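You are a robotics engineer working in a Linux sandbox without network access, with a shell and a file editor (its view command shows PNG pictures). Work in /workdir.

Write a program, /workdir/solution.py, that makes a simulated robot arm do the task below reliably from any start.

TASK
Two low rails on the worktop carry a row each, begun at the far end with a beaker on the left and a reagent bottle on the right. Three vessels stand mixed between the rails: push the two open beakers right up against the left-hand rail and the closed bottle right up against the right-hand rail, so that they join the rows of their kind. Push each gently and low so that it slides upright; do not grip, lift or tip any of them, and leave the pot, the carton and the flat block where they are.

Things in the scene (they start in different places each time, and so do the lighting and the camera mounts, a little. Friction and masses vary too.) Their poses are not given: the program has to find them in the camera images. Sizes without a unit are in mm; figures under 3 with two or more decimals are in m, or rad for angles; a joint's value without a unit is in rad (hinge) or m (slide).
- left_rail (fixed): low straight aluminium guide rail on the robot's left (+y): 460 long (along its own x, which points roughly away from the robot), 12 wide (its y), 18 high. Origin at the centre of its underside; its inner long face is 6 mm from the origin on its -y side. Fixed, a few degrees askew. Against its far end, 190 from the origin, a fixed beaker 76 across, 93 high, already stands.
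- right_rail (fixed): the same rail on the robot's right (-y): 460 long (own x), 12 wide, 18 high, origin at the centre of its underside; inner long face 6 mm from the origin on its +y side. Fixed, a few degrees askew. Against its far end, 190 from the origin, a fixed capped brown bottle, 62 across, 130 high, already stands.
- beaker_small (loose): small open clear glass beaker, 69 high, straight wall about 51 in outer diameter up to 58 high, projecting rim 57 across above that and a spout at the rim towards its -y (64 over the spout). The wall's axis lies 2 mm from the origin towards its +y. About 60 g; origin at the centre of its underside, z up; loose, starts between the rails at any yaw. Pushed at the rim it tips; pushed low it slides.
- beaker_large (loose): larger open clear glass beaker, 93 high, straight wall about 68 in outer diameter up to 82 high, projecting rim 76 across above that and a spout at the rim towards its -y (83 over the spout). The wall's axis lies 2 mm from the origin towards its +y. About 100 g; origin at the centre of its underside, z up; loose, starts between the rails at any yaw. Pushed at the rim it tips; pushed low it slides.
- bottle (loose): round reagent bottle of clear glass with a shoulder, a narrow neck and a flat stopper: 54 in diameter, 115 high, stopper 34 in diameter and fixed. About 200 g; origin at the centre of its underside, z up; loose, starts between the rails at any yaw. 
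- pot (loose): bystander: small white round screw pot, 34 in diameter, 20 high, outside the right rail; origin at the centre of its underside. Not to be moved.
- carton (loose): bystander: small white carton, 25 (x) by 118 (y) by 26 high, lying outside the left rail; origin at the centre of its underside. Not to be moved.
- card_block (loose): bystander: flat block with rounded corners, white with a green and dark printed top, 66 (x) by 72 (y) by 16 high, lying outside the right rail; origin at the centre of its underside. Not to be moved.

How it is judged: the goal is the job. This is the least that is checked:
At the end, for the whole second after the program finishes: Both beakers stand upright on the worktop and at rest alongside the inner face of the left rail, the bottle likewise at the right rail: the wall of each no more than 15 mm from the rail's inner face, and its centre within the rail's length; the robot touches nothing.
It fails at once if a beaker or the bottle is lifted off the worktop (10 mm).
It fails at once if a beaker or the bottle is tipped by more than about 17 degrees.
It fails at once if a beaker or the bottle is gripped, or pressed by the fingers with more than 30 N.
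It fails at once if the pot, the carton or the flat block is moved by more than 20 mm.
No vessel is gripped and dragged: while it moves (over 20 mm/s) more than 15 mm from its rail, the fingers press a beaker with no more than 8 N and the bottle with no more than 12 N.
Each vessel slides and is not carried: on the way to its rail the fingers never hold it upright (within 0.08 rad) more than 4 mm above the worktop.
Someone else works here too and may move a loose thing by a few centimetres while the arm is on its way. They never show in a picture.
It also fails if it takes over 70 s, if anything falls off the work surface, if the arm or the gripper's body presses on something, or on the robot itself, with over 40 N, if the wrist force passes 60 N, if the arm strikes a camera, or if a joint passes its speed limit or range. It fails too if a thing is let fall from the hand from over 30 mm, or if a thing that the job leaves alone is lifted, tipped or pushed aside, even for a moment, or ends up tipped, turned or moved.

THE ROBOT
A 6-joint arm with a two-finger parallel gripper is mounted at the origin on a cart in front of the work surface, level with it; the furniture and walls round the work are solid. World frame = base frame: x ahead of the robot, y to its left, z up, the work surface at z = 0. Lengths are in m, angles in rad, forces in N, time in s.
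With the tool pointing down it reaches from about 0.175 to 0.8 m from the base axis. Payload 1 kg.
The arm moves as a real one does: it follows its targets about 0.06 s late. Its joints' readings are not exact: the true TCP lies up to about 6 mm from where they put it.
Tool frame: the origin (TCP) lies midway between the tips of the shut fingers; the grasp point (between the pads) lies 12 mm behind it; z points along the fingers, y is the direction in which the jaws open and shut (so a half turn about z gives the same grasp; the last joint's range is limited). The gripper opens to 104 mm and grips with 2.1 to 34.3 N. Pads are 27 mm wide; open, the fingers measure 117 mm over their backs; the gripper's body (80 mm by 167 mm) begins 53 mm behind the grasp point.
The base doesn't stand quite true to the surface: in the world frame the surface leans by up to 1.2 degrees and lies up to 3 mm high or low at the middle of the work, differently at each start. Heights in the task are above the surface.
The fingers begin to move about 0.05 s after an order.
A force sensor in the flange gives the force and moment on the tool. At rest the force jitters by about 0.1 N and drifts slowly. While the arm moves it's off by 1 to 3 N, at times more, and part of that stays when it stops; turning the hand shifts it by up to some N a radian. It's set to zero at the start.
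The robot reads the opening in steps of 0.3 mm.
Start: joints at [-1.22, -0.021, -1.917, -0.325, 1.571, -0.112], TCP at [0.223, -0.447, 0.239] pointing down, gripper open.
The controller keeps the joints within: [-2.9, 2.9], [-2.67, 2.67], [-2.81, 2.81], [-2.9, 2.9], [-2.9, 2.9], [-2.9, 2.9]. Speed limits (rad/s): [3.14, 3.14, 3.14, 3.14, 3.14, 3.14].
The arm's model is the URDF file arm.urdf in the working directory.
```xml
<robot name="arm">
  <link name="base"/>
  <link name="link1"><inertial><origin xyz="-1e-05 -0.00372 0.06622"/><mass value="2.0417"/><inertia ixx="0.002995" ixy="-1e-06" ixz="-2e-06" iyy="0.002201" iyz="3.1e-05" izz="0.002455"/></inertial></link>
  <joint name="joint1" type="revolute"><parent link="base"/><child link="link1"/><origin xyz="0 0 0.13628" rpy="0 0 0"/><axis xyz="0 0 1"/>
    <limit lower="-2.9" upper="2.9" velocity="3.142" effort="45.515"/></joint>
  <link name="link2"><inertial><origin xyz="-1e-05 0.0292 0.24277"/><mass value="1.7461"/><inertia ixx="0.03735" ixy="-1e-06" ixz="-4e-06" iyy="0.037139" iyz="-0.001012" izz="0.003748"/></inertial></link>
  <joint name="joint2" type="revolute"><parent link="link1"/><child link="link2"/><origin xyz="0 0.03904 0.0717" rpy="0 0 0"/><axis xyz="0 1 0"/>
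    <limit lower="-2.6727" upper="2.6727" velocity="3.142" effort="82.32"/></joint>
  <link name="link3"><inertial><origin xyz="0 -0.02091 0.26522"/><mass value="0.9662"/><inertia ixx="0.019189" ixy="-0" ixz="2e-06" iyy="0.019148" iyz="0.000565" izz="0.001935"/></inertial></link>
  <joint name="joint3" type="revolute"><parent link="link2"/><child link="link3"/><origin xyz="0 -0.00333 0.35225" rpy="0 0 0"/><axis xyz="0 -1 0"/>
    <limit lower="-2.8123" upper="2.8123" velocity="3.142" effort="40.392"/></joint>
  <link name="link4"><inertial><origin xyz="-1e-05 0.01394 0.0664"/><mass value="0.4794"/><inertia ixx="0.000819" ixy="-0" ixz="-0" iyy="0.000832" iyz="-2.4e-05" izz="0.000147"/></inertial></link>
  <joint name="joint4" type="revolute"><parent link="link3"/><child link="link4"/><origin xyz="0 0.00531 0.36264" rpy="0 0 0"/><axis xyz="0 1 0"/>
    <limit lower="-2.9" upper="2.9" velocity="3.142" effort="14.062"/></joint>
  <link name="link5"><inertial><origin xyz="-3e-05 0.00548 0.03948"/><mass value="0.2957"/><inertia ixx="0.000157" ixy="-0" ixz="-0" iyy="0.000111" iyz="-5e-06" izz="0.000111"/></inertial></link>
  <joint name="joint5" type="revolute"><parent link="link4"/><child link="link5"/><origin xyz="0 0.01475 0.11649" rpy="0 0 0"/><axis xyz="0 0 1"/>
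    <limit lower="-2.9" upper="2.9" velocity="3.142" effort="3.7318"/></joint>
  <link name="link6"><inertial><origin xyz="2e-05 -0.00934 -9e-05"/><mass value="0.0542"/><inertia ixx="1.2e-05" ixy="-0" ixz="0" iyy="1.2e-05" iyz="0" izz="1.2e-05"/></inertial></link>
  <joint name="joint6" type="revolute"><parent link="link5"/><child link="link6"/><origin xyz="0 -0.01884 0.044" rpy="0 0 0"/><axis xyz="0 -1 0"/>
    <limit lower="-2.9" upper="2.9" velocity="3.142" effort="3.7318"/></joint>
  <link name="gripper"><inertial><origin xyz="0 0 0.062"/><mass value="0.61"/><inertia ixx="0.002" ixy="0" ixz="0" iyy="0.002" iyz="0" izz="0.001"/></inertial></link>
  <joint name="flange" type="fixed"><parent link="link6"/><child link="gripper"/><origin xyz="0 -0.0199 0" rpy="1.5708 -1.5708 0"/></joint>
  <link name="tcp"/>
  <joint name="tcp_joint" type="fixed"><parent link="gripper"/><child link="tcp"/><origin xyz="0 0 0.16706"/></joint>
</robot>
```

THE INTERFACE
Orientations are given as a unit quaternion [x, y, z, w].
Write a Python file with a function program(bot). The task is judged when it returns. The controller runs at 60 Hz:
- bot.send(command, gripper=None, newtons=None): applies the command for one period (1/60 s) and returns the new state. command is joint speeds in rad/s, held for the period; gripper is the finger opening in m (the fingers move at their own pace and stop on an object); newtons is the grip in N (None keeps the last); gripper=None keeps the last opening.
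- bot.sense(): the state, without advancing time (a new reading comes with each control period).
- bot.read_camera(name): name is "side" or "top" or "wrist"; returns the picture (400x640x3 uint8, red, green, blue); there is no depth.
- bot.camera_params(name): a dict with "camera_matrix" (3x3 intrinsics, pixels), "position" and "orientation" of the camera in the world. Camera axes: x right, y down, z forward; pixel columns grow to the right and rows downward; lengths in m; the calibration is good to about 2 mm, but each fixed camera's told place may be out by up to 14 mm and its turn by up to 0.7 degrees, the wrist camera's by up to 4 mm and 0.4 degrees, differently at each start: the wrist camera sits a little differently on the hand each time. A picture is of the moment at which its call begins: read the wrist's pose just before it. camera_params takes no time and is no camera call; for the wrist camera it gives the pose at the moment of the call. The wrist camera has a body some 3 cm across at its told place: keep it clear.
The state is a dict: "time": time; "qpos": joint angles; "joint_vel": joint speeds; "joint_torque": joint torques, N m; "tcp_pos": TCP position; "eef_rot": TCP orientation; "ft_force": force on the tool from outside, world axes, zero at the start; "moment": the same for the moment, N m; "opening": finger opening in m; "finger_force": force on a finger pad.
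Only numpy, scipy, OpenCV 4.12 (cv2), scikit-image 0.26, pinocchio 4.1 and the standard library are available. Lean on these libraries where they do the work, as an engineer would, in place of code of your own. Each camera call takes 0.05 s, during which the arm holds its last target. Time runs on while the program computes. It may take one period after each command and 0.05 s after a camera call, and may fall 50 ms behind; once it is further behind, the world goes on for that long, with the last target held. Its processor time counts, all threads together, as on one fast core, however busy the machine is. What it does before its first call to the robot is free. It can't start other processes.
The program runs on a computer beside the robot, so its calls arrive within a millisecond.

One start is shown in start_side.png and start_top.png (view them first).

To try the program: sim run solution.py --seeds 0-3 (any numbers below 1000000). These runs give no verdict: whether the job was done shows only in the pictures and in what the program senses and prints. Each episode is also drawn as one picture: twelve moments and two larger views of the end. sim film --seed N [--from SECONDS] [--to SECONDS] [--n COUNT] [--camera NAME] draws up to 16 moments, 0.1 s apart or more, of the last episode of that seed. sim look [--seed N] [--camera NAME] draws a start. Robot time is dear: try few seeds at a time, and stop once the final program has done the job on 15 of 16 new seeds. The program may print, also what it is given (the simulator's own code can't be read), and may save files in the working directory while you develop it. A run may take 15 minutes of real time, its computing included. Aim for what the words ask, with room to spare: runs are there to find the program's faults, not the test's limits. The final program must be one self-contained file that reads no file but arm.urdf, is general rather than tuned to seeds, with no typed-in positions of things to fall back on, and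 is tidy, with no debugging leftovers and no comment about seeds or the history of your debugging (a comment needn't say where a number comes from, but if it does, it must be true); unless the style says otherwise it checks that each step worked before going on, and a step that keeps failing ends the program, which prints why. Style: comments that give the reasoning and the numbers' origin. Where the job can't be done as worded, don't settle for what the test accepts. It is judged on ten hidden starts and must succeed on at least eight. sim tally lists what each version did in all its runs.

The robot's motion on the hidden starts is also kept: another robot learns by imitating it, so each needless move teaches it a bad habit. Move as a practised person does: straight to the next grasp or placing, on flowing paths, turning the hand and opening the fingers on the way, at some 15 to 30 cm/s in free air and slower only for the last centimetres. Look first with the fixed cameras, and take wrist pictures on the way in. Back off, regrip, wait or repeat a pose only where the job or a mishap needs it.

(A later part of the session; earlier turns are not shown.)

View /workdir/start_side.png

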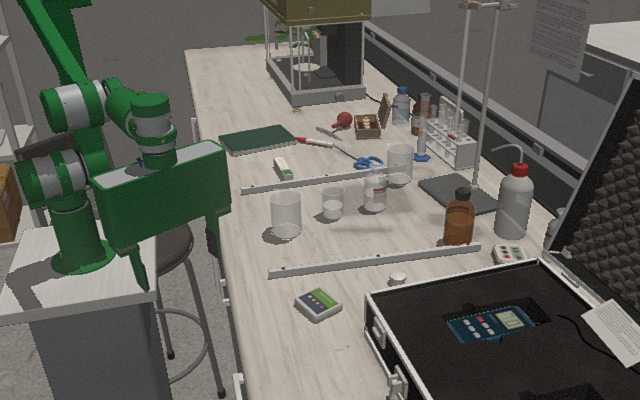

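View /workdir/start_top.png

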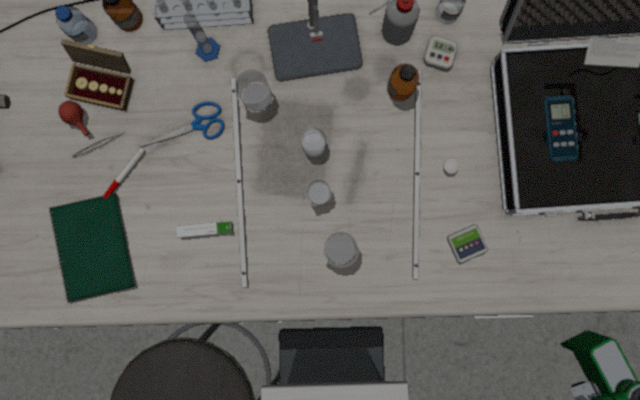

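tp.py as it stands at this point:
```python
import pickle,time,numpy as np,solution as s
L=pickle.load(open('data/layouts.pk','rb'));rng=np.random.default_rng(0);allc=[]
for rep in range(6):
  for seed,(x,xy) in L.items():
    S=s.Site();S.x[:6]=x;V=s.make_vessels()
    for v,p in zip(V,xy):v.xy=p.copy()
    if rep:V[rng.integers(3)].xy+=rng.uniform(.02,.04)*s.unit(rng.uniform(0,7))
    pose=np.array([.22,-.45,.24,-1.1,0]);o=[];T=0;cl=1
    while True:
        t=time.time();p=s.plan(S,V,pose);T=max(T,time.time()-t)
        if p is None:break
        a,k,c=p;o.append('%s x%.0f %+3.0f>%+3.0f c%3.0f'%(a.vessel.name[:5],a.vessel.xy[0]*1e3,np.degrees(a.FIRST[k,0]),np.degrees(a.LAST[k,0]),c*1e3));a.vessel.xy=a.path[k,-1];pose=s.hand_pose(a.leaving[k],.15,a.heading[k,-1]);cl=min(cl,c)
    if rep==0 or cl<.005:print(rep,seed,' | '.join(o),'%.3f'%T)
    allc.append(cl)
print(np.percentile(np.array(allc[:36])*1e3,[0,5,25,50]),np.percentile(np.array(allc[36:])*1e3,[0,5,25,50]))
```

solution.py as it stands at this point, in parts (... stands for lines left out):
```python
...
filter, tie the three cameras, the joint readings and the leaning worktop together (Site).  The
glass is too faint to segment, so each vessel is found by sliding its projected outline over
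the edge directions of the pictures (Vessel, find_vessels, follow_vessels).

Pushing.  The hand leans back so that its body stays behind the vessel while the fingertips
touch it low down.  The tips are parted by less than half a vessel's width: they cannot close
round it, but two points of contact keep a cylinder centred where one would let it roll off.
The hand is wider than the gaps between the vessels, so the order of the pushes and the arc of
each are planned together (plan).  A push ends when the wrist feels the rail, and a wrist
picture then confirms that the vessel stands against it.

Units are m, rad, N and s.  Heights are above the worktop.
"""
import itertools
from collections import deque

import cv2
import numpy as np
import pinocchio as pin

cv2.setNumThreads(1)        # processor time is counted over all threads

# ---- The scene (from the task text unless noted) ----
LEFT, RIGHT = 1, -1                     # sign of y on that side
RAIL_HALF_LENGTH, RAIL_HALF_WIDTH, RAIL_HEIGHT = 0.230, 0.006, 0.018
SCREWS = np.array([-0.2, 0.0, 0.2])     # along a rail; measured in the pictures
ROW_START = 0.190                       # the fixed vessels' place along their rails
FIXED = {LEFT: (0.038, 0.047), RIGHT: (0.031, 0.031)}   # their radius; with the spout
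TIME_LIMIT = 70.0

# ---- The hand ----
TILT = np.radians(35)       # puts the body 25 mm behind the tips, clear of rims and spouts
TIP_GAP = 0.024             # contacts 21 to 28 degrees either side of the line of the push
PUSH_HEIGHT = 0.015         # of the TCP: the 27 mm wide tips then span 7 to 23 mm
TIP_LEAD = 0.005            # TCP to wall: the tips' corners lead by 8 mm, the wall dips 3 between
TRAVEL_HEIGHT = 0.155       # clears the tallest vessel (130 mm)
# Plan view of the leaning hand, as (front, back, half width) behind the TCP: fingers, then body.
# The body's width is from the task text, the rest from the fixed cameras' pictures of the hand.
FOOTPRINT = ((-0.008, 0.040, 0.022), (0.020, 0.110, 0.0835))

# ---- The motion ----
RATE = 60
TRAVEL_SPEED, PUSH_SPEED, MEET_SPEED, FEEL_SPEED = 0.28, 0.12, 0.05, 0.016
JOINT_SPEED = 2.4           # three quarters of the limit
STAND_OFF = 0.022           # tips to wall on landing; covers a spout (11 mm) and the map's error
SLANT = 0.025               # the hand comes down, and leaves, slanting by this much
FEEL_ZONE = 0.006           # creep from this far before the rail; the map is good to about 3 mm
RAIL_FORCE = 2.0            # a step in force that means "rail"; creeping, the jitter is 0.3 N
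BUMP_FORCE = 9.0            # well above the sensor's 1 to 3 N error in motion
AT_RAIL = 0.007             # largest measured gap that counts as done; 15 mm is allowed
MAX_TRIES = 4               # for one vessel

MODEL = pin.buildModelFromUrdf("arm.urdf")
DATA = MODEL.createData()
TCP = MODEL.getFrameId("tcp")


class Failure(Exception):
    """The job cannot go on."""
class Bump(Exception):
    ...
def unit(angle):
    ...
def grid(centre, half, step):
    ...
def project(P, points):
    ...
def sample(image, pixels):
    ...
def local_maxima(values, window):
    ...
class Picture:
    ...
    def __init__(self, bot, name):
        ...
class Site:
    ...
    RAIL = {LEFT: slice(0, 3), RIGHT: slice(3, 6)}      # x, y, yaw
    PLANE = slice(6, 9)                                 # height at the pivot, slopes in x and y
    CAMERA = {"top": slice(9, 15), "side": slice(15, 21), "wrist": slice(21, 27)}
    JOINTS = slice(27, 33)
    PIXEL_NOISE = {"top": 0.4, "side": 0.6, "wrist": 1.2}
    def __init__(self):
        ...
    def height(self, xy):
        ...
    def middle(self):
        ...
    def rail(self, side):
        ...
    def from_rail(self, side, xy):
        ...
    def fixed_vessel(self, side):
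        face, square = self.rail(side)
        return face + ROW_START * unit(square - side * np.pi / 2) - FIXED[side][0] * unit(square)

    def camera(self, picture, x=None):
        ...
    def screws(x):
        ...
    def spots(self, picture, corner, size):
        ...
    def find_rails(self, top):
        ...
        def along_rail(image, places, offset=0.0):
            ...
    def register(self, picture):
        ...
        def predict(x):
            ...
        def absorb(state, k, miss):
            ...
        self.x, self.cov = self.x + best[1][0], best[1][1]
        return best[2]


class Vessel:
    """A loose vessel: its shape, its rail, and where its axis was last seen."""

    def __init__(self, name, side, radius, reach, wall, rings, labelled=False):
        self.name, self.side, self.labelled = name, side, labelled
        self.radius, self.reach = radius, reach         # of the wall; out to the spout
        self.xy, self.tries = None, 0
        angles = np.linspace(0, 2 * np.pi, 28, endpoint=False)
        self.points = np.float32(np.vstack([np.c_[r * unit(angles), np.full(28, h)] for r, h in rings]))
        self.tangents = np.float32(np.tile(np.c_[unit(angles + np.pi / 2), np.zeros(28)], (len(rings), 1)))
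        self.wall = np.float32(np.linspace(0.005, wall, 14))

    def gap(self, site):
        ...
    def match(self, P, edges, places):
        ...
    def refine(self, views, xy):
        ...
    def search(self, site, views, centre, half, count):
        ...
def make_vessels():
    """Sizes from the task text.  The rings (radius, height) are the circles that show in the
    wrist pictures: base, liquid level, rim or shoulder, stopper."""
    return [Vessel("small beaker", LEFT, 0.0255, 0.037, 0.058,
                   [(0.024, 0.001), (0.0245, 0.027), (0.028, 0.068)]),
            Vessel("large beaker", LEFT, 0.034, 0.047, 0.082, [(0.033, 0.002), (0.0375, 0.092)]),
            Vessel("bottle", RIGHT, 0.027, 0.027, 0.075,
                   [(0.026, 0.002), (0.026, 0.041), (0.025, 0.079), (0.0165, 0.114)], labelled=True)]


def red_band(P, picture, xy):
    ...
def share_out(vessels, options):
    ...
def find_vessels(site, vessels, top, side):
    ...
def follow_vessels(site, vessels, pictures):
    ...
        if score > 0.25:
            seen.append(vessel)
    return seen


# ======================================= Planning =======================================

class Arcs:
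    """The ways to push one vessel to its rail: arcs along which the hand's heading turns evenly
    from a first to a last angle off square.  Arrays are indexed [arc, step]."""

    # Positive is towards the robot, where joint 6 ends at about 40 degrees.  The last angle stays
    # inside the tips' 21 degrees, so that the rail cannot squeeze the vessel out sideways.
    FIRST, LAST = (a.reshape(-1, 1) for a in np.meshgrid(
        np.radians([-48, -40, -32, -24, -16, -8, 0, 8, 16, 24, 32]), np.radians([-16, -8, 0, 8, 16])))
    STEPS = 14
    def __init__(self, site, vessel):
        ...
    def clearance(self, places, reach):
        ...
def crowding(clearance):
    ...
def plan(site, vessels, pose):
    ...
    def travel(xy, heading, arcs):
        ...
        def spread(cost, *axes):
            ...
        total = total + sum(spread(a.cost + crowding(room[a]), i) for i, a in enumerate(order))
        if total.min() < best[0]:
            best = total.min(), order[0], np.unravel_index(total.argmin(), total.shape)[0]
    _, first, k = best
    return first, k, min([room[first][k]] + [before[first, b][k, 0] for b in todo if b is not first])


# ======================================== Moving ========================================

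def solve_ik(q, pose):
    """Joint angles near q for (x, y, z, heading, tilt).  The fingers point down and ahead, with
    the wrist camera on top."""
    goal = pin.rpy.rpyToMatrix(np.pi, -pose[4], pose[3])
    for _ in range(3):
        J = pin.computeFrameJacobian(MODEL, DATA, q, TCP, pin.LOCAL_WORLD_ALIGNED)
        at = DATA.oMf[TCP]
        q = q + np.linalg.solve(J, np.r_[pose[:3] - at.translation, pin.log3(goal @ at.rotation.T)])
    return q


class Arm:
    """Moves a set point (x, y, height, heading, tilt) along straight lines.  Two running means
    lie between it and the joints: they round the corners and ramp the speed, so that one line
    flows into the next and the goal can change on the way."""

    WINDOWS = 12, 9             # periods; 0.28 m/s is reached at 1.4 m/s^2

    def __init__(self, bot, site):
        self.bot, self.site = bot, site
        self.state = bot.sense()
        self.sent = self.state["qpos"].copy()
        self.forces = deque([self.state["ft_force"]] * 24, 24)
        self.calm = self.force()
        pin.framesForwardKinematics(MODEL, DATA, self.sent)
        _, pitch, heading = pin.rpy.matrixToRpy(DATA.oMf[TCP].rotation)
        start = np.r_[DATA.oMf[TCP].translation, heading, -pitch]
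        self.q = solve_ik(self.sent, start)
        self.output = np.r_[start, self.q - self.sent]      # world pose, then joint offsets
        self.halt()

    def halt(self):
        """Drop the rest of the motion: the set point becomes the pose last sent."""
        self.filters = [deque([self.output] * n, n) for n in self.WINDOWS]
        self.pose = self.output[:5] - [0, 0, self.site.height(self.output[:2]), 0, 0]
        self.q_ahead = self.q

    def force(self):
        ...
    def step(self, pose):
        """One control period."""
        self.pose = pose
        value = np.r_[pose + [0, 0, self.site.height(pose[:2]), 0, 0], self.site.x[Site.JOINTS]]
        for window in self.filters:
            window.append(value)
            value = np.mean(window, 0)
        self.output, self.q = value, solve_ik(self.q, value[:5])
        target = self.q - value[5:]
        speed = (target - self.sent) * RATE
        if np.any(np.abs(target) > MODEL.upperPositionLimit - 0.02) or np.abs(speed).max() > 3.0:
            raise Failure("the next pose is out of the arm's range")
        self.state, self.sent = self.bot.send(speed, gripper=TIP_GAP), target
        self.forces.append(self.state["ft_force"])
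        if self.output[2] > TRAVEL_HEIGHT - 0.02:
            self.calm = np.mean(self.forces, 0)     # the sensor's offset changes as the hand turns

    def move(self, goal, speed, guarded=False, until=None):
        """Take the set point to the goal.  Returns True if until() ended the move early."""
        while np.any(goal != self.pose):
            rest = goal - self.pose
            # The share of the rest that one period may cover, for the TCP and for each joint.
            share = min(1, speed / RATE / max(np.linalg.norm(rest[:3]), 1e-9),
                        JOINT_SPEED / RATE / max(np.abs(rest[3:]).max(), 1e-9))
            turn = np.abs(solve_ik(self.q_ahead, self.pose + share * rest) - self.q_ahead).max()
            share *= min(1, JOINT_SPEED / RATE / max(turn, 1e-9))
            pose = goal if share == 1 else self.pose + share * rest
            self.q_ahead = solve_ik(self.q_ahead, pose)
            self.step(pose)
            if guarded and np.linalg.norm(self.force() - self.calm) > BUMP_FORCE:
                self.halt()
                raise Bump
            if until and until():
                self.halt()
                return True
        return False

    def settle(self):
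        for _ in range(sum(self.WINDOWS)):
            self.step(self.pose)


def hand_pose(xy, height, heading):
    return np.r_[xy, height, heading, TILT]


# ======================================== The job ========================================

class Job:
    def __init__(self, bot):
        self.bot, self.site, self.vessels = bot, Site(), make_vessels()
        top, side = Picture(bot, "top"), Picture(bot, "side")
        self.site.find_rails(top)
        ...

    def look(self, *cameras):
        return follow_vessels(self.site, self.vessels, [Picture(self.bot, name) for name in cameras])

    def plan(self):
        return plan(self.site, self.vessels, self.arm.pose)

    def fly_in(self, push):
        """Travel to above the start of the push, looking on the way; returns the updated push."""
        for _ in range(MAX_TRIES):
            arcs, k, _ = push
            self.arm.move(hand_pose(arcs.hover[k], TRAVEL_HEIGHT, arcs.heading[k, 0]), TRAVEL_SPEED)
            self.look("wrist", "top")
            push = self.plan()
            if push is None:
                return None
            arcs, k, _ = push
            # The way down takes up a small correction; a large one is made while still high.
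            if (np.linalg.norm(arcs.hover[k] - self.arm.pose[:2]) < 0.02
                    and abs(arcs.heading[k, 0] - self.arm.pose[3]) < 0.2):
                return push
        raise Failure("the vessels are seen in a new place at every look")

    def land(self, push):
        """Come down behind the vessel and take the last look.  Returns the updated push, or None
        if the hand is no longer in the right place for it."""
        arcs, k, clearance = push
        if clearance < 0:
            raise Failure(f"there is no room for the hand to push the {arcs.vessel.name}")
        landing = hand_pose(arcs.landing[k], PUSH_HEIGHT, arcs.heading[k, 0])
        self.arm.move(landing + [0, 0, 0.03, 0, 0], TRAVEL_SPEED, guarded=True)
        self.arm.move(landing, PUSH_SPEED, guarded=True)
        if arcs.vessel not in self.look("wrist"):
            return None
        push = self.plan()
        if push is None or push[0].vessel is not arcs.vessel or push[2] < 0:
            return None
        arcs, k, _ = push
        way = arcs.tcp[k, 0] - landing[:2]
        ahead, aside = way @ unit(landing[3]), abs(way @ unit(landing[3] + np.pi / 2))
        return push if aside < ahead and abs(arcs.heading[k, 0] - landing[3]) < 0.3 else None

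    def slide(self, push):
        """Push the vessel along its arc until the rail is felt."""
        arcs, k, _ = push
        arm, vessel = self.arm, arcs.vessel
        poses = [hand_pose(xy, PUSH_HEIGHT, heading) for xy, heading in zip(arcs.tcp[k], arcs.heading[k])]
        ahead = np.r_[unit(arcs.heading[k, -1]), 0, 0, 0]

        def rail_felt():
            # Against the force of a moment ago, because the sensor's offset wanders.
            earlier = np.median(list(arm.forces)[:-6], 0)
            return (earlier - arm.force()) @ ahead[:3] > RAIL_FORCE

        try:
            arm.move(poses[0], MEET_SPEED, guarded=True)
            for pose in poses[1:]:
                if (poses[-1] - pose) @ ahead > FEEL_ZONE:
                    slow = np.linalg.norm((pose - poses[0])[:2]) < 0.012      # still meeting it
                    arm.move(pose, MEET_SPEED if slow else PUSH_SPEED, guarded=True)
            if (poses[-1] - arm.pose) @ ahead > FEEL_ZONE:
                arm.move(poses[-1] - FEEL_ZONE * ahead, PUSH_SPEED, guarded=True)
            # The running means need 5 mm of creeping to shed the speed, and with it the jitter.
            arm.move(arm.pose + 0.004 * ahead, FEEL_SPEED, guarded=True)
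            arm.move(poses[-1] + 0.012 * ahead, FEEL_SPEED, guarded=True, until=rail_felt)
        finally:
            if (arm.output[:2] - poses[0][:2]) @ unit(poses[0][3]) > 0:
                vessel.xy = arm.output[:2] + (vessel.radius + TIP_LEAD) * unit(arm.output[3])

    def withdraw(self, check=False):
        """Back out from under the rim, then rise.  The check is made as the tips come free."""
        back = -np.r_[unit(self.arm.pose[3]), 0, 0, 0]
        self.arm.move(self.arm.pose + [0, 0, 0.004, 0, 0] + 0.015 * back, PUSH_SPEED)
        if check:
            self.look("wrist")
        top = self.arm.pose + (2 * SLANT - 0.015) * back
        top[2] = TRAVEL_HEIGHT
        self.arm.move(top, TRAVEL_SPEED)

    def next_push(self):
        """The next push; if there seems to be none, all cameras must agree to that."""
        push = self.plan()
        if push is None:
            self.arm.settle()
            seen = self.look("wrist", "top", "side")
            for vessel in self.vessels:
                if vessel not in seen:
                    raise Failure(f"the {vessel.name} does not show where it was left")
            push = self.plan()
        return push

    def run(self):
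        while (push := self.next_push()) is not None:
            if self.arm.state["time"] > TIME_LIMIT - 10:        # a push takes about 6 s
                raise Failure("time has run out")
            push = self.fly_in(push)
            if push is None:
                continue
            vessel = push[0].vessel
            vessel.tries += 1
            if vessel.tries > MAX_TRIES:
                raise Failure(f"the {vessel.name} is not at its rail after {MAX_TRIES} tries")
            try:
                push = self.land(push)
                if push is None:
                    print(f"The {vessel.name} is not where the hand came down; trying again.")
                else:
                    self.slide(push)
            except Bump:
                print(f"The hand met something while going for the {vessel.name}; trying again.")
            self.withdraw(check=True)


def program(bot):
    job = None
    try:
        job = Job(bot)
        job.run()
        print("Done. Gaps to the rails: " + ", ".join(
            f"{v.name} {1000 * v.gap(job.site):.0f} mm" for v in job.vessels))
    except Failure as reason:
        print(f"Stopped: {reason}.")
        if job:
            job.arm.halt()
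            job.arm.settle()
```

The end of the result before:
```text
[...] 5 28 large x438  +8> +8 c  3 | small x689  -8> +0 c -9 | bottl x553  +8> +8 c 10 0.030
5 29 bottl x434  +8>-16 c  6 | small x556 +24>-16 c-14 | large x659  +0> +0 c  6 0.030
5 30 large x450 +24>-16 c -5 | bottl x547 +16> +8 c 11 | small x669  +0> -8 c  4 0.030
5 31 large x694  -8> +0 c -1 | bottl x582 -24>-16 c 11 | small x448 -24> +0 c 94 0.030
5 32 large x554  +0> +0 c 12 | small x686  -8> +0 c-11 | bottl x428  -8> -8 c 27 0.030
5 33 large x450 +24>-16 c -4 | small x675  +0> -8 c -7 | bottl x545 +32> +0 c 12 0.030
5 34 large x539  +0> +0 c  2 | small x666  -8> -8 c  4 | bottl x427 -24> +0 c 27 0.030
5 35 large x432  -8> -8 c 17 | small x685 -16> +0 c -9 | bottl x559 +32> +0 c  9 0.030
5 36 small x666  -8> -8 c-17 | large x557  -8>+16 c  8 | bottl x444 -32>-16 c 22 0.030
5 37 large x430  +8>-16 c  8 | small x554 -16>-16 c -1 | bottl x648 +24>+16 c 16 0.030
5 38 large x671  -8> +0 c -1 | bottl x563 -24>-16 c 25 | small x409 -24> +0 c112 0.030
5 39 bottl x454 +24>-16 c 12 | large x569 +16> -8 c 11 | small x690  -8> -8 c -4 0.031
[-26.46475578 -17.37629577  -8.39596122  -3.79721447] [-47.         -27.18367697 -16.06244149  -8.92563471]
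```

```bash
cd /workdir; python - <<'E'
s=open('solution.py').read()
s=s[:s.index('def program(bot)')]+'''
def program(bot):
    job=Job(bot);arm=job.arm;site=job.site
    c=site.fixed_vessel(RIGHT)
    arm.move(np.r_[.55,-.1,.2,-np.pi/2,.4],.28);arm.settle();job.look("wrist")
    c=site.fixed_vessel(RIGHT);print(c)
    for tx,ty in((0,.075),(-.05,.075),(-.05,.045),(.045,.075),(0,.094),(0,.108)):
        xy=c-np.array([ty,-tx])
        arm.move(np.r_[xy,.16 if tx==0 and ty==.075 else .085,-np.pi/2,0],.2);arm.move(np.r_[xy,.078,-np.pi/2,0],.2);arm.settle();arm.settle()
        f0=arm.force()
        hit=arm.move(np.r_[xy,.025,-np.pi/2,0],.025,until=lambda:np.linalg.norm(arm.force()-f0)>3)
        print(tx,ty,hit,'body underside at',round(.13-(arm.state['tcp_pos'][2]-site.height(xy)),4),arm.force()-f0)
        arm.move(np.r_[xy,.085,-np.pi/2,0],.2)
'''
open('probe.py','w').write(s)
E
sim run probe.py --seeds 3
```

```text
seed 3: ran (24.07 s, 0.29 s of it while the program computed)
  peaks (forces smoothed over 0.04 s; joint_speed as a share of its limit): {'wrist_N': 5.09, 'joint_speed': 0.31}; upsets: ['beaker_small was moved 25 mm at 2.1 s']
  printed:
    [ 0.78846768 -0.16348675]
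    0 0.075 True body underside at 0.0776 [-1.16542228  0.09316138  3.31946339]
    -0.05 0.075 False body underside at 0.095 [-0.40791488 -0.14047375  0.20634921]
    -0.05 0.045 False body underside at 0.0948 [ 0.37423223 -0.04275274  0.45738379]
    0.045 0.075 False body underside at 0.0951 [-0.36016792 -0.38255219  0.43401009]
    0 0.094 True body underside at 0.0776 [-1.42381089 -0.32954228  3.31258056]
    0 0.108 False body underside at 0.0952 [-0.07209339  0.17231247  0.36883759]
seed 3 drawn, picture: /workdir/pics/film_8_3.png
1 run
```

```bash
cd /workdir; python - <<'E'
s=open('solution.py').read()
def rep(a,b,n=1):
    global s
    assert s.count(a)>=1,a
    s=s.replace(a,b)
def block(a,b,new):
    global s
    i=s.index(a);j=s.index(b,i);s=s[:i]+new+s[j:]
rep('''import pinocchio as pin
''','''import pinocchio as pin
from scipy.spatial.transform import Rotation
''')
rep('''The hand is wider than the gaps between the vessels, so the order of the pushes and the arc of
each are planned together (plan).  A push ends when the wrist feels the rail, and a wrist
picture then confirms that the vessel stands against it.''','''The hand is wider than the gaps between the vessels, so the order of the pushes, the arc of each
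and a sideways roll that lifts one end of the hand over a neighbour are planned together (plan).
A push ends when the wrist feels the rail, and a wrist picture then confirms that the vessel
stands against it.''')
block("FIXED = {","TIME_LIMIT",'''# What must not be touched, as stacked cylinders (radius, top).  A beaker's radius reaches its
# spout, which may point any way; the bottles' shoulders were measured in the pictures.
SOLIDS = {"small beaker": ((0.036, 0.069),), "large beaker": ((0.045, 0.093),),
          "bottle": ((0.027, 0.090), (0.017, 0.115)), "brown bottle": ((0.031, 0.110), (0.018, 0.130))}
FIXED = {LEFT: ("large beaker", 0.038), RIGHT: ("brown bottle", 0.031)}     # solid, axis to rail
''')
block("TILT =","# ---- The motion",'''TILT = np.radians(30)       # puts the body 25 mm behind the wall, clear of rims and spouts
ROLLS = np.radians([-20, -10, 0, 10, 20])       # more would bring the low end near the carton
TIP_GAP = 0.024             # contacts 21 to 28 degrees either side of the line of the push
TIP_RISE = 0.0135 * np.sin(TILT)    # the 27 mm wide tips' corners lie this far above and below the TCP
TIP_LEAD = 0.007            # TCP to wall: the upper corners lead, the wall dips in between them
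TIP_CLEARANCE = 0.007       # over the worktop, whose height is known to 2 or 3 mm
TRAVEL_HEIGHT = 0.155       # clears the tallest vessel (130 mm)
# Boxes (x, y, z ranges in the tool frame): fingers, their slides, body, and a block under the
# body.  From the task text and pictures of the hand; the body was also checked by touch.
HAND = (((-0.014, 0.014), (-0.022, 0.022), (-0.065, 0.0)),
        ((-0.015, 0.015), (-0.048, 0.048), (-0.080, -0.063)),
        ((-0.023, 0.023), (-0.084, 0.084), (-0.152, -0.077)),
        ((-0.062, -0.020), (-0.022, 0.022), (-0.110, -0.062)))
# From arm.urdf: TCP to the wrist's centre, from there to joint 4, and the arm's sideways offset.
WRIST_BACK, WRIST_LINK, ARM_OFFSET = 0.2058, 0.1605, 0.0558

''')
rep("def __init__(self, name, side, radius, reach, wall, rings, labelled=False):","def __init__(self, name, side, radius, wall, rings, labelled=False):")
rep('''        self.name, self.side, self.labelled = name, side, labelled
        self.radius, self.reach = radius, reach         # of the wall; out to the spout
''','''        self.name, self.side, self.radius, self.labelled = name, side, radius, labelled
''')
rep('0.0255, 0.037, 0.058','0.0255, 0.058');rep('0.034, 0.047, 0.082','0.034, 0.082');rep('0.027, 0.027, 0.075','0.027, 0.075')
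rep("FIXED[side][0] * unit(square)","FIXED[side][1] * unit(square)")
block("class Arcs:","# ======================================== Moving",'''def hand_rotation(heading, tilt, roll):
    """The fingers point down, then ahead by the tilt, with the wrist camera on top; the roll is
    about the level line of the push."""
    angles = np.stack(np.broadcast_arrays(heading, roll, -tilt), -1)
    matrices = Rotation.from_euler("ZXY", angles.reshape(-1, 3)).as_matrix() * [1, -1, -1]
    return matrices.reshape(angles.shape + (3,))


def push_height(roll):
    """Height of the TCP that leaves the lower fingertip (16 mm to the side) its clearance."""
    return TIP_CLEARANCE + TIP_RISE * np.cos(roll) + 0.016 * np.abs(np.sin(roll))


MAP_CELL, MAP_HALF = 0.002, 110


def clearance_maps(roll):
    """For each solid, the level distance from the pushing hand as a map over the solid's place
    (ahead of the TCP, to its left).  What passes 10 mm above a cylinder is clear of it."""
    points = np.vstack([np.stack(np.meshgrid(*(np.arange(a, b + 1e-4, 0.0015) for a, b in box)), -1)
                        .reshape(-1, 3) for box in HAND]) @ hand_rotation(0.0, TILT, roll).T
    cells = np.int32(np.round(points[:, :2] / MAP_CELL)) + MAP_HALF

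    def distance(top):
        empty = np.ones((2 * MAP_HALF + 1,) * 2, np.uint8)
        empty[tuple(cells[points[:, 2] + push_height(roll) < top + 0.010].T)] = 0
        outside, inside = (cv2.distanceTransform(m, cv2.DIST_L2, 5) for m in (empty, 1 - empty))
        return MAP_CELL * (outside - inside)

    return {name: np.min([distance(top) - r for r, top in solid], 0) for name, solid in SOLIDS.items()}


CLEARANCE = {name: np.array([maps[name] for maps in by_roll])
             for by_roll in [[clearance_maps(roll) for roll in ROLLS]] for name in SOLIDS}


def crowding(clearance):
    """Cost, in metres of extra path, of passing close by: none from 25 mm, steep below 10 mm."""
    return 4 * np.maximum(0.025 - clearance, 0) + 60 * np.maximum(0.010 - clearance, 0)


class Pushes:
    """The ways to push one vessel to its rail.  Each has an end place, an arc to it along which
    the hand's heading turns evenly, and a roll.  Arrays are indexed [way] or [way, step]."""

    CHORDS = np.radians(np.arange(-30, 31, 6))      # off square; each gives one end place
    BENDS = np.radians([-20, -10, 0, 10, 20])       # the arc starts this far off its chord
    LAST = np.radians(16.5)     # inside the tips' 21 degrees, or the rail squeezes the vessel out
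    STEPS = 8

    def __init__(self, site, vessel):
        self.vessel = vessel
        square, gap = site.rail(vessel.side)[1], max(vessel.gap(site), 0.001)
        self.ends = vessel.xy + (gap / np.cos(self.CHORDS))[:, None] * unit(square + self.CHORDS)
        ways = np.array([(i, bend, j) for i, chord in enumerate(self.CHORDS) for bend in self.BENDS
                         for j in range(len(ROLLS)) if abs(chord - bend) < self.LAST])
        self.end, bend, self.lean = np.int32(ways[:, 0]), ways[:, 1:2], np.int32(ways[:, 2])
        chord, self.roll = self.CHORDS[self.end, None], ROLLS[self.lean]

        u = np.linspace(0, 1, self.STEPS + 1)
        self.heading = square + chord + bend * (1 - 2 * u)
        # On a circle, the chord to a point part-way along is sin(u bend) / sin(bend) of the whole.
        part = gap / np.cos(chord) * u * np.sinc(u * bend / np.pi) / np.sinc(bend / np.pi)
        self.path = vessel.xy + part[..., None] * unit(square + chord + bend * (1 - u))
        self.tcp = (self.path - (vessel.radius + TIP_LEAD) * unit(self.heading)
                    + TIP_RISE * np.sin(self.roll)[:, None, None] * unit(self.heading + np.pi / 2))
        self.landing = self.tcp[:, 0] - STAND_OFF * unit(self.heading[:, 0])
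        self.hover = self.landing - SLANT * unit(self.heading[:, 0])

        # Everywhere that the hand is low enough to touch another vessel.
        leaving = self.tcp[:, -1] - SLANT * unit(self.heading[:, -1])
        self.swept = np.concatenate([(self.hover + self.landing)[:, None] / 2, self.tcp, leaving[:, None]], 1)
        heading = np.pad(self.heading, ((0, 0), (1, 1)), mode="edge")
        self.ahead = unit(heading)

        # Short, square, straight and level pushes are preferred.
        self.cost = (gap / np.cos(chord) + 0.02 * np.abs(chord - bend) + 0.008 * np.abs(bend) / gap)[:, 0]
        self.cost += 0.06 * np.abs(self.roll) + self.place_wrist(heading)
        along = site.from_rail(vessel.side, self.path[:, -1])[1]
        self.cost += 100 * np.maximum(np.abs(along) - (RAIL_HALF_LENGTH - 0.04), 0)
        self.cost += crowding(site.from_rail(-vessel.side, self.landing)[0] - 0.01)
        # The bench is cluttered beyond the rails' far ends: the hand (0.1 m about a point 60 mm
        # behind the tips) stays this side of them.
        along = site.from_rail(vessel.side, self.swept - 0.06 * self.ahead)[1].max(1)
        self.cost += 10 * np.maximum(along + 0.1 - RAIL_HALF_LENGTH, 0)

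    def place_wrist(self, heading):
        """Work out where joint 4 is, since it hangs low when the fingers point away from the
        robot.  Returns a prohibitive cost for the ways that are near the arm's limits."""
        R = hand_rotation(heading, TILT, self.roll[:, None])
        z = np.broadcast_to(push_height(self.roll)[:, None], heading.shape)
        wrist = np.dstack([self.swept, z]) - WRIST_BACK * R[..., 2]
        azimuth = (np.arctan2(wrist[..., 1], wrist[..., 0])
                   - np.arcsin(ARM_OFFSET / np.linalg.norm(wrist[..., :2], axis=-1)))
        # The link to joint 4 lies in the arm's upright plane and square to the fingers.
        link = np.cross(R[..., 2], np.dstack([unit(azimuth + np.pi / 2), 0 * azimuth]))
        link /= np.linalg.norm(link, axis=-1, keepdims=True)
        self.joint4 = wrist - WRIST_LINK * link
        out = np.linalg.norm(self.joint4[..., :2], axis=-1)
        joint6 = np.arccos(np.clip((link * R[..., 0]).sum(-1), -1, 1))
        # Upper arm and forearm reach 0.715 m; joint 6 ends at 2.9.
        return 10.0 * ((out < 0.17) | (out > 0.68) | (joint6 > 2.75)).any(1)

    def clearance(self, places, name):
        """Least distance [way, place] of hand, wrist and vessel from that solid at each place."""
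        def level(points):
            return [places[:, k, None] - points[:, None, :, k] for k in (0, 1)]

        (dx, dy), ax, ay = level(self.swept), self.ahead[:, None, :, 0], self.ahead[:, None, :, 1]
        i, j = (np.clip(np.int32(d / MAP_CELL + (MAP_HALF + 0.5)), 0, 2 * MAP_HALF)
                for d in (dx * ax + dy * ay, dy * ax - dx * ay))
        hand = CLEARANCE[name][self.lean[:, None, None], i, j].min(2)
        radius, top = SOLIDS[name][0][0], SOLIDS[name][-1][1]
        dx, dy = level(self.joint4)
        wrist = np.sqrt((np.maximum(np.sqrt(dx * dx + dy * dy) - radius, 0) ** 2
                         + np.maximum(self.joint4[:, None, :, 2] - top, 0) ** 2).min(2))
        dx, dy = level(self.path)
        glass = np.sqrt((dx * dx + dy * dy).min(2)) - radius - SOLIDS[self.vessel.name][0][0]
        return np.min([hand, wrist - 0.05, glass], 0)       # joint 4's housing is a 0.1 m ball


class Push:
    """The chosen way, as hand poses (x, y, height, heading, tilt, roll)."""

    def __init__(self, pushes, k, clearance):
        self.vessel, self.clearance = pushes.vessel, clearance
        roll, heading = pushes.roll[k], pushes.heading[k]
        self.poses = [np.r_[xy, push_height(roll), h, TILT, roll] for xy, h in zip(pushes.tcp[k], heading)]
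        self.landing = np.r_[pushes.landing[k], self.poses[0][2:]]
        self.hover = np.r_[pushes.hover[k], TRAVEL_HEIGHT, self.poses[0][3:]]


def plan(site, vessels, pose):
    """Choose the order and the ways for all vessels that are not yet at their rail, and return
    the first push (None if there is nothing to do).

    A vessel is in the way at its start for the pushes before its own and at its end place for
    those after.  The pushes meet only through those end places, so every order and every
    combination of end places can be tried."""
    todo = [Pushes(site, v) for v in vessels if v.gap(site) > AT_RAIL]
    if not todo:
        return None
    standing = [(site.fixed_vessel(side), FIXED[side][0]) for side in (LEFT, RIGHT)]
    standing += [(v.xy, v.name) for v in vessels if v.gap(site) <= AT_RAIL]
    room = {a: np.min([a.clearance(xy[None], name)[:, 0] for xy, name in standing], 0) for a in todo}
    # Column 0: the other vessel at its start; then at each of its end places.
    past = {(a, b): a.clearance(np.vstack([b.vessel.xy, b.ends]), b.vessel.name)
            for a, b in itertools.permutations(todo, 2)}

    best = np.inf, None
    for order in itertools.permutations(todo):
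        # Swinging the hand round between left and right pushes is worth 0.15 m.
        total = 0.15 * sum(a.vessel.side != b.vessel.side for a, b in zip(order, order[1:]))
        for n in reversed(range(len(order))):
            a = order[n]
            least = np.min([room[a]] + [past[a, b][:, 0] for b in order[n + 1:]], 0)
            for b in order[:n]:         # adds an axis for each earlier vessel's end place
                least = np.minimum(least[..., None, :], past[a, b][:, 1:].T)
            later = total[..., a.end] if np.ndim(total) else total
            cost = a.cost + crowding(least) + later
            if n:
                total = cost.min(-1)
        # Getting to the first push: a radian of turning takes as long as 0.15 m of travel.
        turn = np.hypot(a.heading[:, 0] - pose[3], a.roll - pose[5])
        cost += 0.5 * np.hypot(np.linalg.norm(a.hover - pose[:2], axis=-1), 0.15 * turn)
        k = cost.argmin()
        if cost[k] < best[0]:
            best = cost[k], Push(a, k, least[k])
    return best[1]


''')
block("def solve_ik","    for _ in range(3)",'''def solve_ik(q, pose):
    """Joint angles near q for (x, y, z, heading, tilt, roll)."""
    goal = hand_rotation(*pose[3:])
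''')
rep("(x, y, height, heading, tilt) along straight lines.  Two running means\n    lie","(x, y, height, heading, tilt, roll) along straight lines.  Two running means\n    lie")
block("        _, pitch, heading =","        self.halt()",'''        heading, roll, pitch = Rotation.from_matrix(DATA.oMf[TCP].rotation * [1, -1, -1]).as_euler("ZXY")
        self.q = self.sent
        # The pose in the world, then the estimated errors of the joint readings.
        self.output = np.r_[DATA.oMf[TCP].translation, heading, -pitch, roll, np.zeros(6)]
''')
rep("self.output[:5] - [0, 0, self.site.height(self.output[:2]), 0, 0]","self.output[:6] - UP * self.site.height(self.output[:2])")
rep("pose + [0, 0, self.site.height(pose[:2]), 0, 0]","pose + UP * self.site.height(pose[:2])")
rep("value[:5]","value[:6]");rep("value[5:]","value[6:]")
block("def hand_pose","# ======================================== The job",'''def forward(pose):
    """A unit step of a pose along its heading."""
    return np.r_[unit(pose[3]), 0, 0, 0, 0]


''')
rep("MODEL = pin","UP = np.array([0, 0, 1.0, 0, 0, 0])     # a unit step of a pose\n\nMODEL = pin")
block("    def fly_in","    def next_push",'''    def fly_in(self, push):
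        """Travel to above the start of the push and look; returns the updated push."""
        for _ in range(MAX_TRIES):
            self.arm.move(push.hover, TRAVEL_SPEED)
            self.look("wrist", "top")
            push = self.plan()
            if push is None:
                return None
            # The way down takes up a small correction; a large one is made while still high.
            rest = push.hover - self.arm.pose
            if np.linalg.norm(rest[:2]) < 0.025 and np.abs(rest[3:]).max() < 0.25:
                return push
        raise Failure("the vessels are seen in a new place at every look")

    def land(self, push):
        """Come down behind the vessel and take the last look.  Returns the updated push, or None
        if the hand is no longer in the right place for it."""
        vessel, landing = push.vessel, push.landing
        if push.clearance < -0.005:     # the spouts alone hold 7 mm of the solids' radius
            raise Failure(f"there is no room for the hand to push the {vessel.name}")
        self.arm.move(landing + 0.03 * UP, TRAVEL_SPEED, guarded=True)
        self.arm.move(landing, PUSH_SPEED, guarded=True)
        if vessel not in self.look("wrist"):
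            return None
        push = self.plan()
        if push is None or push.vessel is not vessel or push.clearance < -0.005:
            return None
        way = push.poses[0] - landing
        ahead, aside = way @ forward(landing), abs(way[:2] @ unit(landing[3] + np.pi / 2))
        return push if aside < ahead and np.abs(way[3:]).max() < 0.4 else None

    def slide(self, push):
        """Push the vessel along its arc until the rail is felt."""
        arm, first, last = self.arm, push.poses[0], push.poses[-1]
        ahead = forward(last)

        def rail_felt():
            # Against the force of a moment ago, because the sensor's offset wanders.
            earlier = np.median(list(arm.forces)[:-6], 0)
            return (earlier - arm.force()) @ ahead[:3] > RAIL_FORCE

        try:
            arm.move(first, MEET_SPEED, guarded=True)
            for pose in push.poses[1:-1] + [last - FEEL_ZONE * ahead]:
                if (last - pose) @ ahead >= 0.99 * FEEL_ZONE and (pose - arm.pose) @ ahead > 0:
                    arm.move(pose, PUSH_SPEED, guarded=True)
            # The running means need 4 mm of creeping to shed the speed, and with it the jitter.
            arm.move(arm.pose + 0.004 * ahead, FEEL_SPEED, guarded=True)
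            arm.move(last + 0.012 * ahead, FEEL_SPEED, guarded=True, until=rail_felt)
        finally:
            if (arm.output[:6] - first) @ forward(first) > 0:
                push.vessel.xy = arm.output[:2] + (push.vessel.radius + TIP_LEAD) * unit(arm.output[3])

    def withdraw(self):
        """Back out from under the rim, look at the result as the tips come free, and rise."""
        back = -forward(self.arm.pose)
        self.arm.move(self.arm.pose + 0.004 * UP + 0.015 * back, PUSH_SPEED)
        self.look("wrist")
        self.arm.move(self.arm.pose + SLANT * back + (TRAVEL_HEIGHT - self.arm.pose[2]) * UP, TRAVEL_SPEED)

''')
rep("push[0].vessel\n","push.vessel\n");rep("self.withdraw(check=True)","self.withdraw()")
open('solution.py','w').write(s)
E
cat > tp.py <<'E'
import pickle,time,numpy as np
t=time.time()
import solution as s
print('import',time.time()-t)
L=pickle.load(open('data/layouts.pk','rb'));rng=np.random.default_rng(0);allc=[];Q=[]
for rep in range(6):
  for seed,(x,xy) in L.items():
    S=s.Site();S.x[:6]=x;V=s.make_vessels()
    for v,p in zip(V,xy):v.xy=p.copy()
    if rep:V[rng.integers(3)].xy+=rng.uniform(.02,.04)*s.unit(rng.uniform(0,7))
    pose=np.array([.22,-.45,.24,-1.1,0,0]);o=[];T=0;cl=1
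    while True:
        t=time.time();p=s.plan(S,V,pose);T=max(T,time.time()-t)
        if p is None:break
        v=p.vessel;c=p.clearance;sq=S.rail(v.side)[1];d=lambda a:np.degrees(a)*v.side
        o.append('%s x%.0f %+3.0f>%+3.0f r%+3.0f c%3.0f'%(v.name[:5],v.xy[0]*1e3,d(p.poses[0][3]-sq),d(p.poses[-1][3]-sq),d(p.hover[5]),c*1e3));pose=p.poses[-1];v.xy=pose[:2]+(v.radius+s.TIP_LEAD)*s.unit(pose[3]);cl=min(cl,c)
        q=np.array([0,.2,-2,-.5,1.57,0.]);p0=np.r_[.5,0,.15,0,0,0]
        for u in np.linspace(0,1,8):q=s.solve_ik(q,p0+u*(p.hover-p0))
        for w in [p.hover,p.landing]+p.poses:q=s.solve_ik(q,w);Q.append(q)
    if rep==0 or cl<.005:print(rep,seed,' | '.join(o),'%.3f'%T)
    allc.append(cl)
print(np.percentile(np.array(allc[:36])*1e3,[0,5,25,50]),np.percentile(np.array(allc[36:])*1e3,[0,5,25,50]));print(np.min(Q,0),np.max(Q,0))
E
python tp.py
```

```text
import 0.4339141845703125
0 4 bottl x430  -0> -0 r-10 c 34 | small x541  -6> -6 r-20 c 16 | large x659  +0> +0 r-10 c 18 0.014
0 5 bottl x434 +10>-10 r-20 c 25 | large x554 +16> -4 r +0 c 20 | small x680 +12>+12 r-20 c 25 0.013
0 6 small x450  +6> +6 r-20 c 17 | large x575 +12>+12 r-10 c 24 | bottl x702 -28> -8 r -0 c  9 0.013
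0 7 bottl x676 -22> -2 r+10 c 21 | small x560 -32> +8 r+20 c 24 | large x456  +6> +6 r +0 c 71 0.013
0 8 large x424  -6> -6 r-10 c 29 | bottl x553 +28> +8 r-20 c 22 | small x652  +0> +0 r-10 c 19 0.013
0 9 bottl x442  +4>-16 r-20 c 20 | large x560 +22> +2 r-10 c 26 | small x691  -6> -6 r-10 c 19 0.013
0 10 large x430  +0> +0 r-20 c 33 | bottl x553 +22> +2 r -0 c 15 | small x676  -6> -6 r-10 c 12 0.013
0 11 bottl x442 +12>+12 r-10 c 50 | small x566 +26>-14 r-20 c 19 | large x671  +6> +6 r-20 c 17 0.013
0 12 small x447 +12>+12 r-20 c 31 | large x672 -16> +4 r+10 c  5 | bottl x568 -26>+14 r -0 c 16 0.012
0 13 bottl x439 -12>-12 r-20 c 13 | large x552 +16> -4 r +0 c 21 | small x684 +12>+12 r-20 c 23 0.013
0 14 small x418 +10>-10 r-20 c 25 | large x537  +6> +6 r-20 c 25 | bottl x662 -12>-12 r -0 c 19 0.013
0 15 small x430 +16> -4 r-20 c 27 | large x548 +28> +8 r-10 c 11 | bottl x678 -32> +8 r -0 c  7 0.013
0 16 small x453 +16> -4 r-20 c 22 | large x574 +22> +2 r-20 c 20 | bottl x678 -16> +4 r+10 c 11 0.013
0 17 bottl x448  -0> -0 r-10 c 38 | small x562 +22> +2 r-10 c 27 | large x698  +6> +6 r-20 c 12 0.013
0 18 large x447 +16> -4 r-20 c 28 | bottl x555 +16> -4 r -0 c 19 | small x688  +6> +6 r-20 c 11 0.013
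0 19 bottl x682 -22> -2 r -0 c 12 | large x548 -38> +2 r+10 c 30 | small x436  +0> +0 r +0 c 56 0.013
0 20 bottl x439  -6> -6 r-20 c 18 | large x555 +22> +2 r-10 c 29 | small x682  +0> +0 r-20 c 10 0.013
0 21 small x431 +16> -4 r-20 c 24 | large x549 +12>+12 r-20 c 23 | bottl x668 -28> -8 r+10 c  9 0.013
0 22 small x438  +6> +6 r-20 c 33 | large x684  -4>+16 r-10 c  6 | bottl x558 -16> +4 r -0 c 27 0.013
0 23 small x454 +10>-10 r-20 c 17 | large x569  +0> +0 r +0 c 27 | bottl x703 -22> -2 r -0 c 14 0.013
0 24 small x435  +6> +6 r-10 c 27 | bottl x563  +4>-16 r-20 c  9 | large x674 +16> -4 r-10 c 16 0.013
0 25 small x459  -4>+16 r-20 c 24 | bottl x574 +16> -4 r-20 c 10 | large x699 -10>+10 r-10 c  5 0.013
0 26 small x431  +4>-16 r-20 c 25 | large x550  +0> +0 r-10 c 23 | bottl x680 -22> -2 r+10 c 11 0.013
0 27 small x449 +12>+12 r-20 c 34 | bottl x566 +16> -4 r-20 c 23 | large x684  +0> +0 r-10 c 13 0.013
0 28 large x438  +6> +6 r-20 c 26 | bottl x553 +22> +2 r-10 c 27 | small x673 -10>+10 r-20 c 25 0.013
0 29 bottl x434  +6> +6 r-10 c 47 | small x556 +16> -4 r-20 c 25 | large x674 +12>+12 r-20 c 20 0.013
0 30 large x430  +0> +0 r-20 c 31 | bottl x547 +16> -4 r -0 c 19 | small x669  -6> -6 r-10 c 10 0.013
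0 31 small x448  +6> +6 r +0 c 23 | large x701 +10>-10 r+20 c 18 | bottl x582 -22> -2 r -0 c 24 0.013
0 32 bottl x428  -6> -6 r-20 c 25 | large x554 +10>-10 r +0 c 19 | small x681 +12>+12 r-20 c 20 0.013
0 33 large x437  +0> +0 r-20 c 21 | bottl x545 +28> +8 r-10 c 26 | small x675  +6> +6 r-20 c  9 0.013
0 34 bottl x439  +4>-16 r-20 c  5 | large x539 +22> +2 r +0 c 13 | small x666  -6> -6 r-10 c 15 0.013
0 35 large x428 -12>-12 r +0 c 23 | bottl x559 +34>+14 r-10 c 30 | small x685 -16> +4 r-20 c  9 0.013
0 36 bottl x423  -0> -0 r-20 c 27 | large x557 +12>+12 r-10 c 24 | small x666  +0> +0 r-10 c 10 0.013
0 37 large x430  +0> +0 r-10 c 43 | small x554 -22> -2 r-10 c 24 | bottl x676  -6> -6 r-10 c 24 0.013
0 38 small x438  +6> +6 r-10 c 24 | large x671 -16> +4 r+10 c  8 | bottl x563 -22> -2 r -0 c 14 0.013
0 39 bottl x442 +16> -4 r-10 c 25 | large x569 +12>+12 r-10 c 45 | small x690  +6> +6 r-20 c 23 0.013
1 14 large x537  -6> -6 r+10 c 35 | small x418 +16> -4 r +0 c 35 | bottl x695  +6> +6 r-20 c -0 0.012
1 16 small x453 +12>+12 r-20 c 14 | large x574 +28> +8 r-10 c 24 | bottl x694 -16> +4 r -0 c  2 0.012
2 6 bottl x722 -22> -2 r-10 c  3 | large x575 -22> -2 r+10 c 45 | small x450  +0> +0 r +0 c 44 0.013
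2 14 large x537 -12>-12 r+10 c  4 | small x452 +10>-10 r +0 c 24 | bottl x662 -12>-12 r+10 c 11 0.013
2 15 small x430  +0> +0 r-10 c 25 | large x581 +22> +2 r-20 c  5 | bottl x678 -22> -2 r+10 c-16 0.013
2 16 small x453  +0> +0 r-10 c 26 | large x599 +38> -2 r-20 c-13 | bottl x678 -16> +4 r+10 c  5 0.013
2 20 bottl x464 -12>-12 r-20 c -1 | large x555 -32> +8 r-20 c 12 | small x682 -10>+10 r-20 c 14 0.014
2 23 large x536  +0> +0 r+10 c  2 | small x454 +12>+12 r-20 c 25 | bottl x703 -22> -2 r -0 c 23 0.013
2 25 small x459  -4>+16 r-20 c 24 | large x677 -16> +4 r+20 c  3 | bottl x574 -12>-12 r -0 c 23 0.013
2 27 small x449 +12>+12 r +0 c 35 | large x684 -16> +4 r+10 c  3 | bottl x591 -28> -8 r-10 c 24 0.013
2 31 small x448  +6> +6 r +0 c 59 | large x701 -16> +4 r+20 c  2 | bottl x616 -34>-14 r-10 c 22 0.013
2 34 large x539  +6> +6 r+20 c  8 | bottl x439 -50>-10 r+10 c 32 | small x691  -4>+16 r-20 c  3 0.013
3 6 small x450  +0> +0 r-20 c 20 | large x575  +6> +6 r +0 c 24 | bottl x730 -26>+14 r-10 c  1 0.013
3 11 bottl x442  -0> -0 r-10 c 50 | large x649 -16> +4 r+10 c  2 | small x566 +28> +8 r +0 c 31 0.013
3 12 small x447 +12>+12 r-20 c 28 | large x672 -16> +4 r+20 c  5 | bottl x568 -22> -2 r -0 c 29 0.013
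3 14 large x537  -6> -6 r+10 c 37 | small x418 +16> -4 r +0 c 35 | bottl x696  +6> +6 r-20 c  1 0.012
3 16 bottl x678 -22> -2 r+20 c -4 | large x574 -22> -2 r+10 c 15 | small x478 +12>+12 r +0 c 33 0.013
3 20 bottl x458  +4>-16 r-20 c -2 | large x555 +28> +8 r-10 c 23 | small x682 -10>+10 r-20 c 10 0.013
3 22 small x438  +6> +6 r +0 c 23 | large x684 -16> +4 r +0 c  5 | bottl x571 -22> -2 r -0 c 26 0.013
3 25 small x459  +6> +6 r +0 c 29 | large x699 -16> +4 r+10 c -5 | bottl x603 -22> -2 r -0 c 25 0.013
4 7 large x456  +0> +0 r-10 c 28 | small x560 -10>+10 r +0 c 21 | bottl x710 -16> +4 r-10 c -0 0.013
4 10 large x430  +6> +6 r-20 c 33 | small x692  -4>+16 r-20 c  5 | bottl x553 +22> +2 r-10 c 12 0.013
4 15 small x430  +6> +6 r-10 c 30 | large x578 +34>+14 r-20 c 10 | bottl x678 -26>+14 r -0 c -2 0.013
4 16 small x453  -6> -6 r-10 c 29 | large x604 +38> -2 r-20 c-14 | bottl x678 -16> +4 r+10 c  3 0.013
4 18 large x447  +0> +0 r-20 c 21 | bottl x555 +16> -4 r+20 c 25 | small x714  -4>+16 r-20 c -3 0.013
4 25 small x459  +0> +0 r-20 c 29 | large x703 -10>+10 r-10 c  2 | bottl x574  -6> -6 r -0 c 24 0.013
4 35 large x428 -12>-12 r +0 c 23 | small x707 -10>+10 r-20 c -5 | bottl x559 +22> +2 r -0 c 31 0.013
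5 12 small x447 +12>+12 r +0 c 33 | large x672 -16> +4 r+20 c  5 | bottl x591 -28> -8 r-10 c 13 0.012
5 18 large x447 +16> -4 r-20 c 28 | bottl x555 +16> -4 r+10 c 31 | small x717  -4>+16 r-20 c -7 0.012
5 20 small x682  -6> -6 r +0 c -3 | large x555  -4>+16 r+20 c  7 | bottl x469 -44> -4 r -0 c 27 0.012
5 22 small x438  +0> +0 r-20 c 32 | large x707  -4>+16 r-20 c -3 | bottl x558  -6> -6 r -0 c 24 0.012
5 24 small x435  -4>+16 r +0 c 35 | large x674 -16> +4 r+20 c  3 | bottl x592 -34>-14 r-10 c 21 0.012
5 25 small x459  +0> +0 r +0 c 31 | large x699 -16> +4 r+10 c -5 | bottl x600 -16> +4 r -0 c 22 0.012
5 26 small x431  -6> -6 r +0 c 25 | large x586 -12>-12 r-20 c 15 | bottl x680 -44> -4 r-20 c -0 0.012
[ 5.00000082  5.39379939  8.91588891 11.92260896] [-15.81860334  -3.02123865   6.03768234  10.18140092]
[-0.7591412  -0.40877427 -2.65979258 -2.27247749  0.95065954 -2.73959502] [ 0.4088958   1.0638331  -0.54003789  0.54344012  2.19093745  2.53392489]
```

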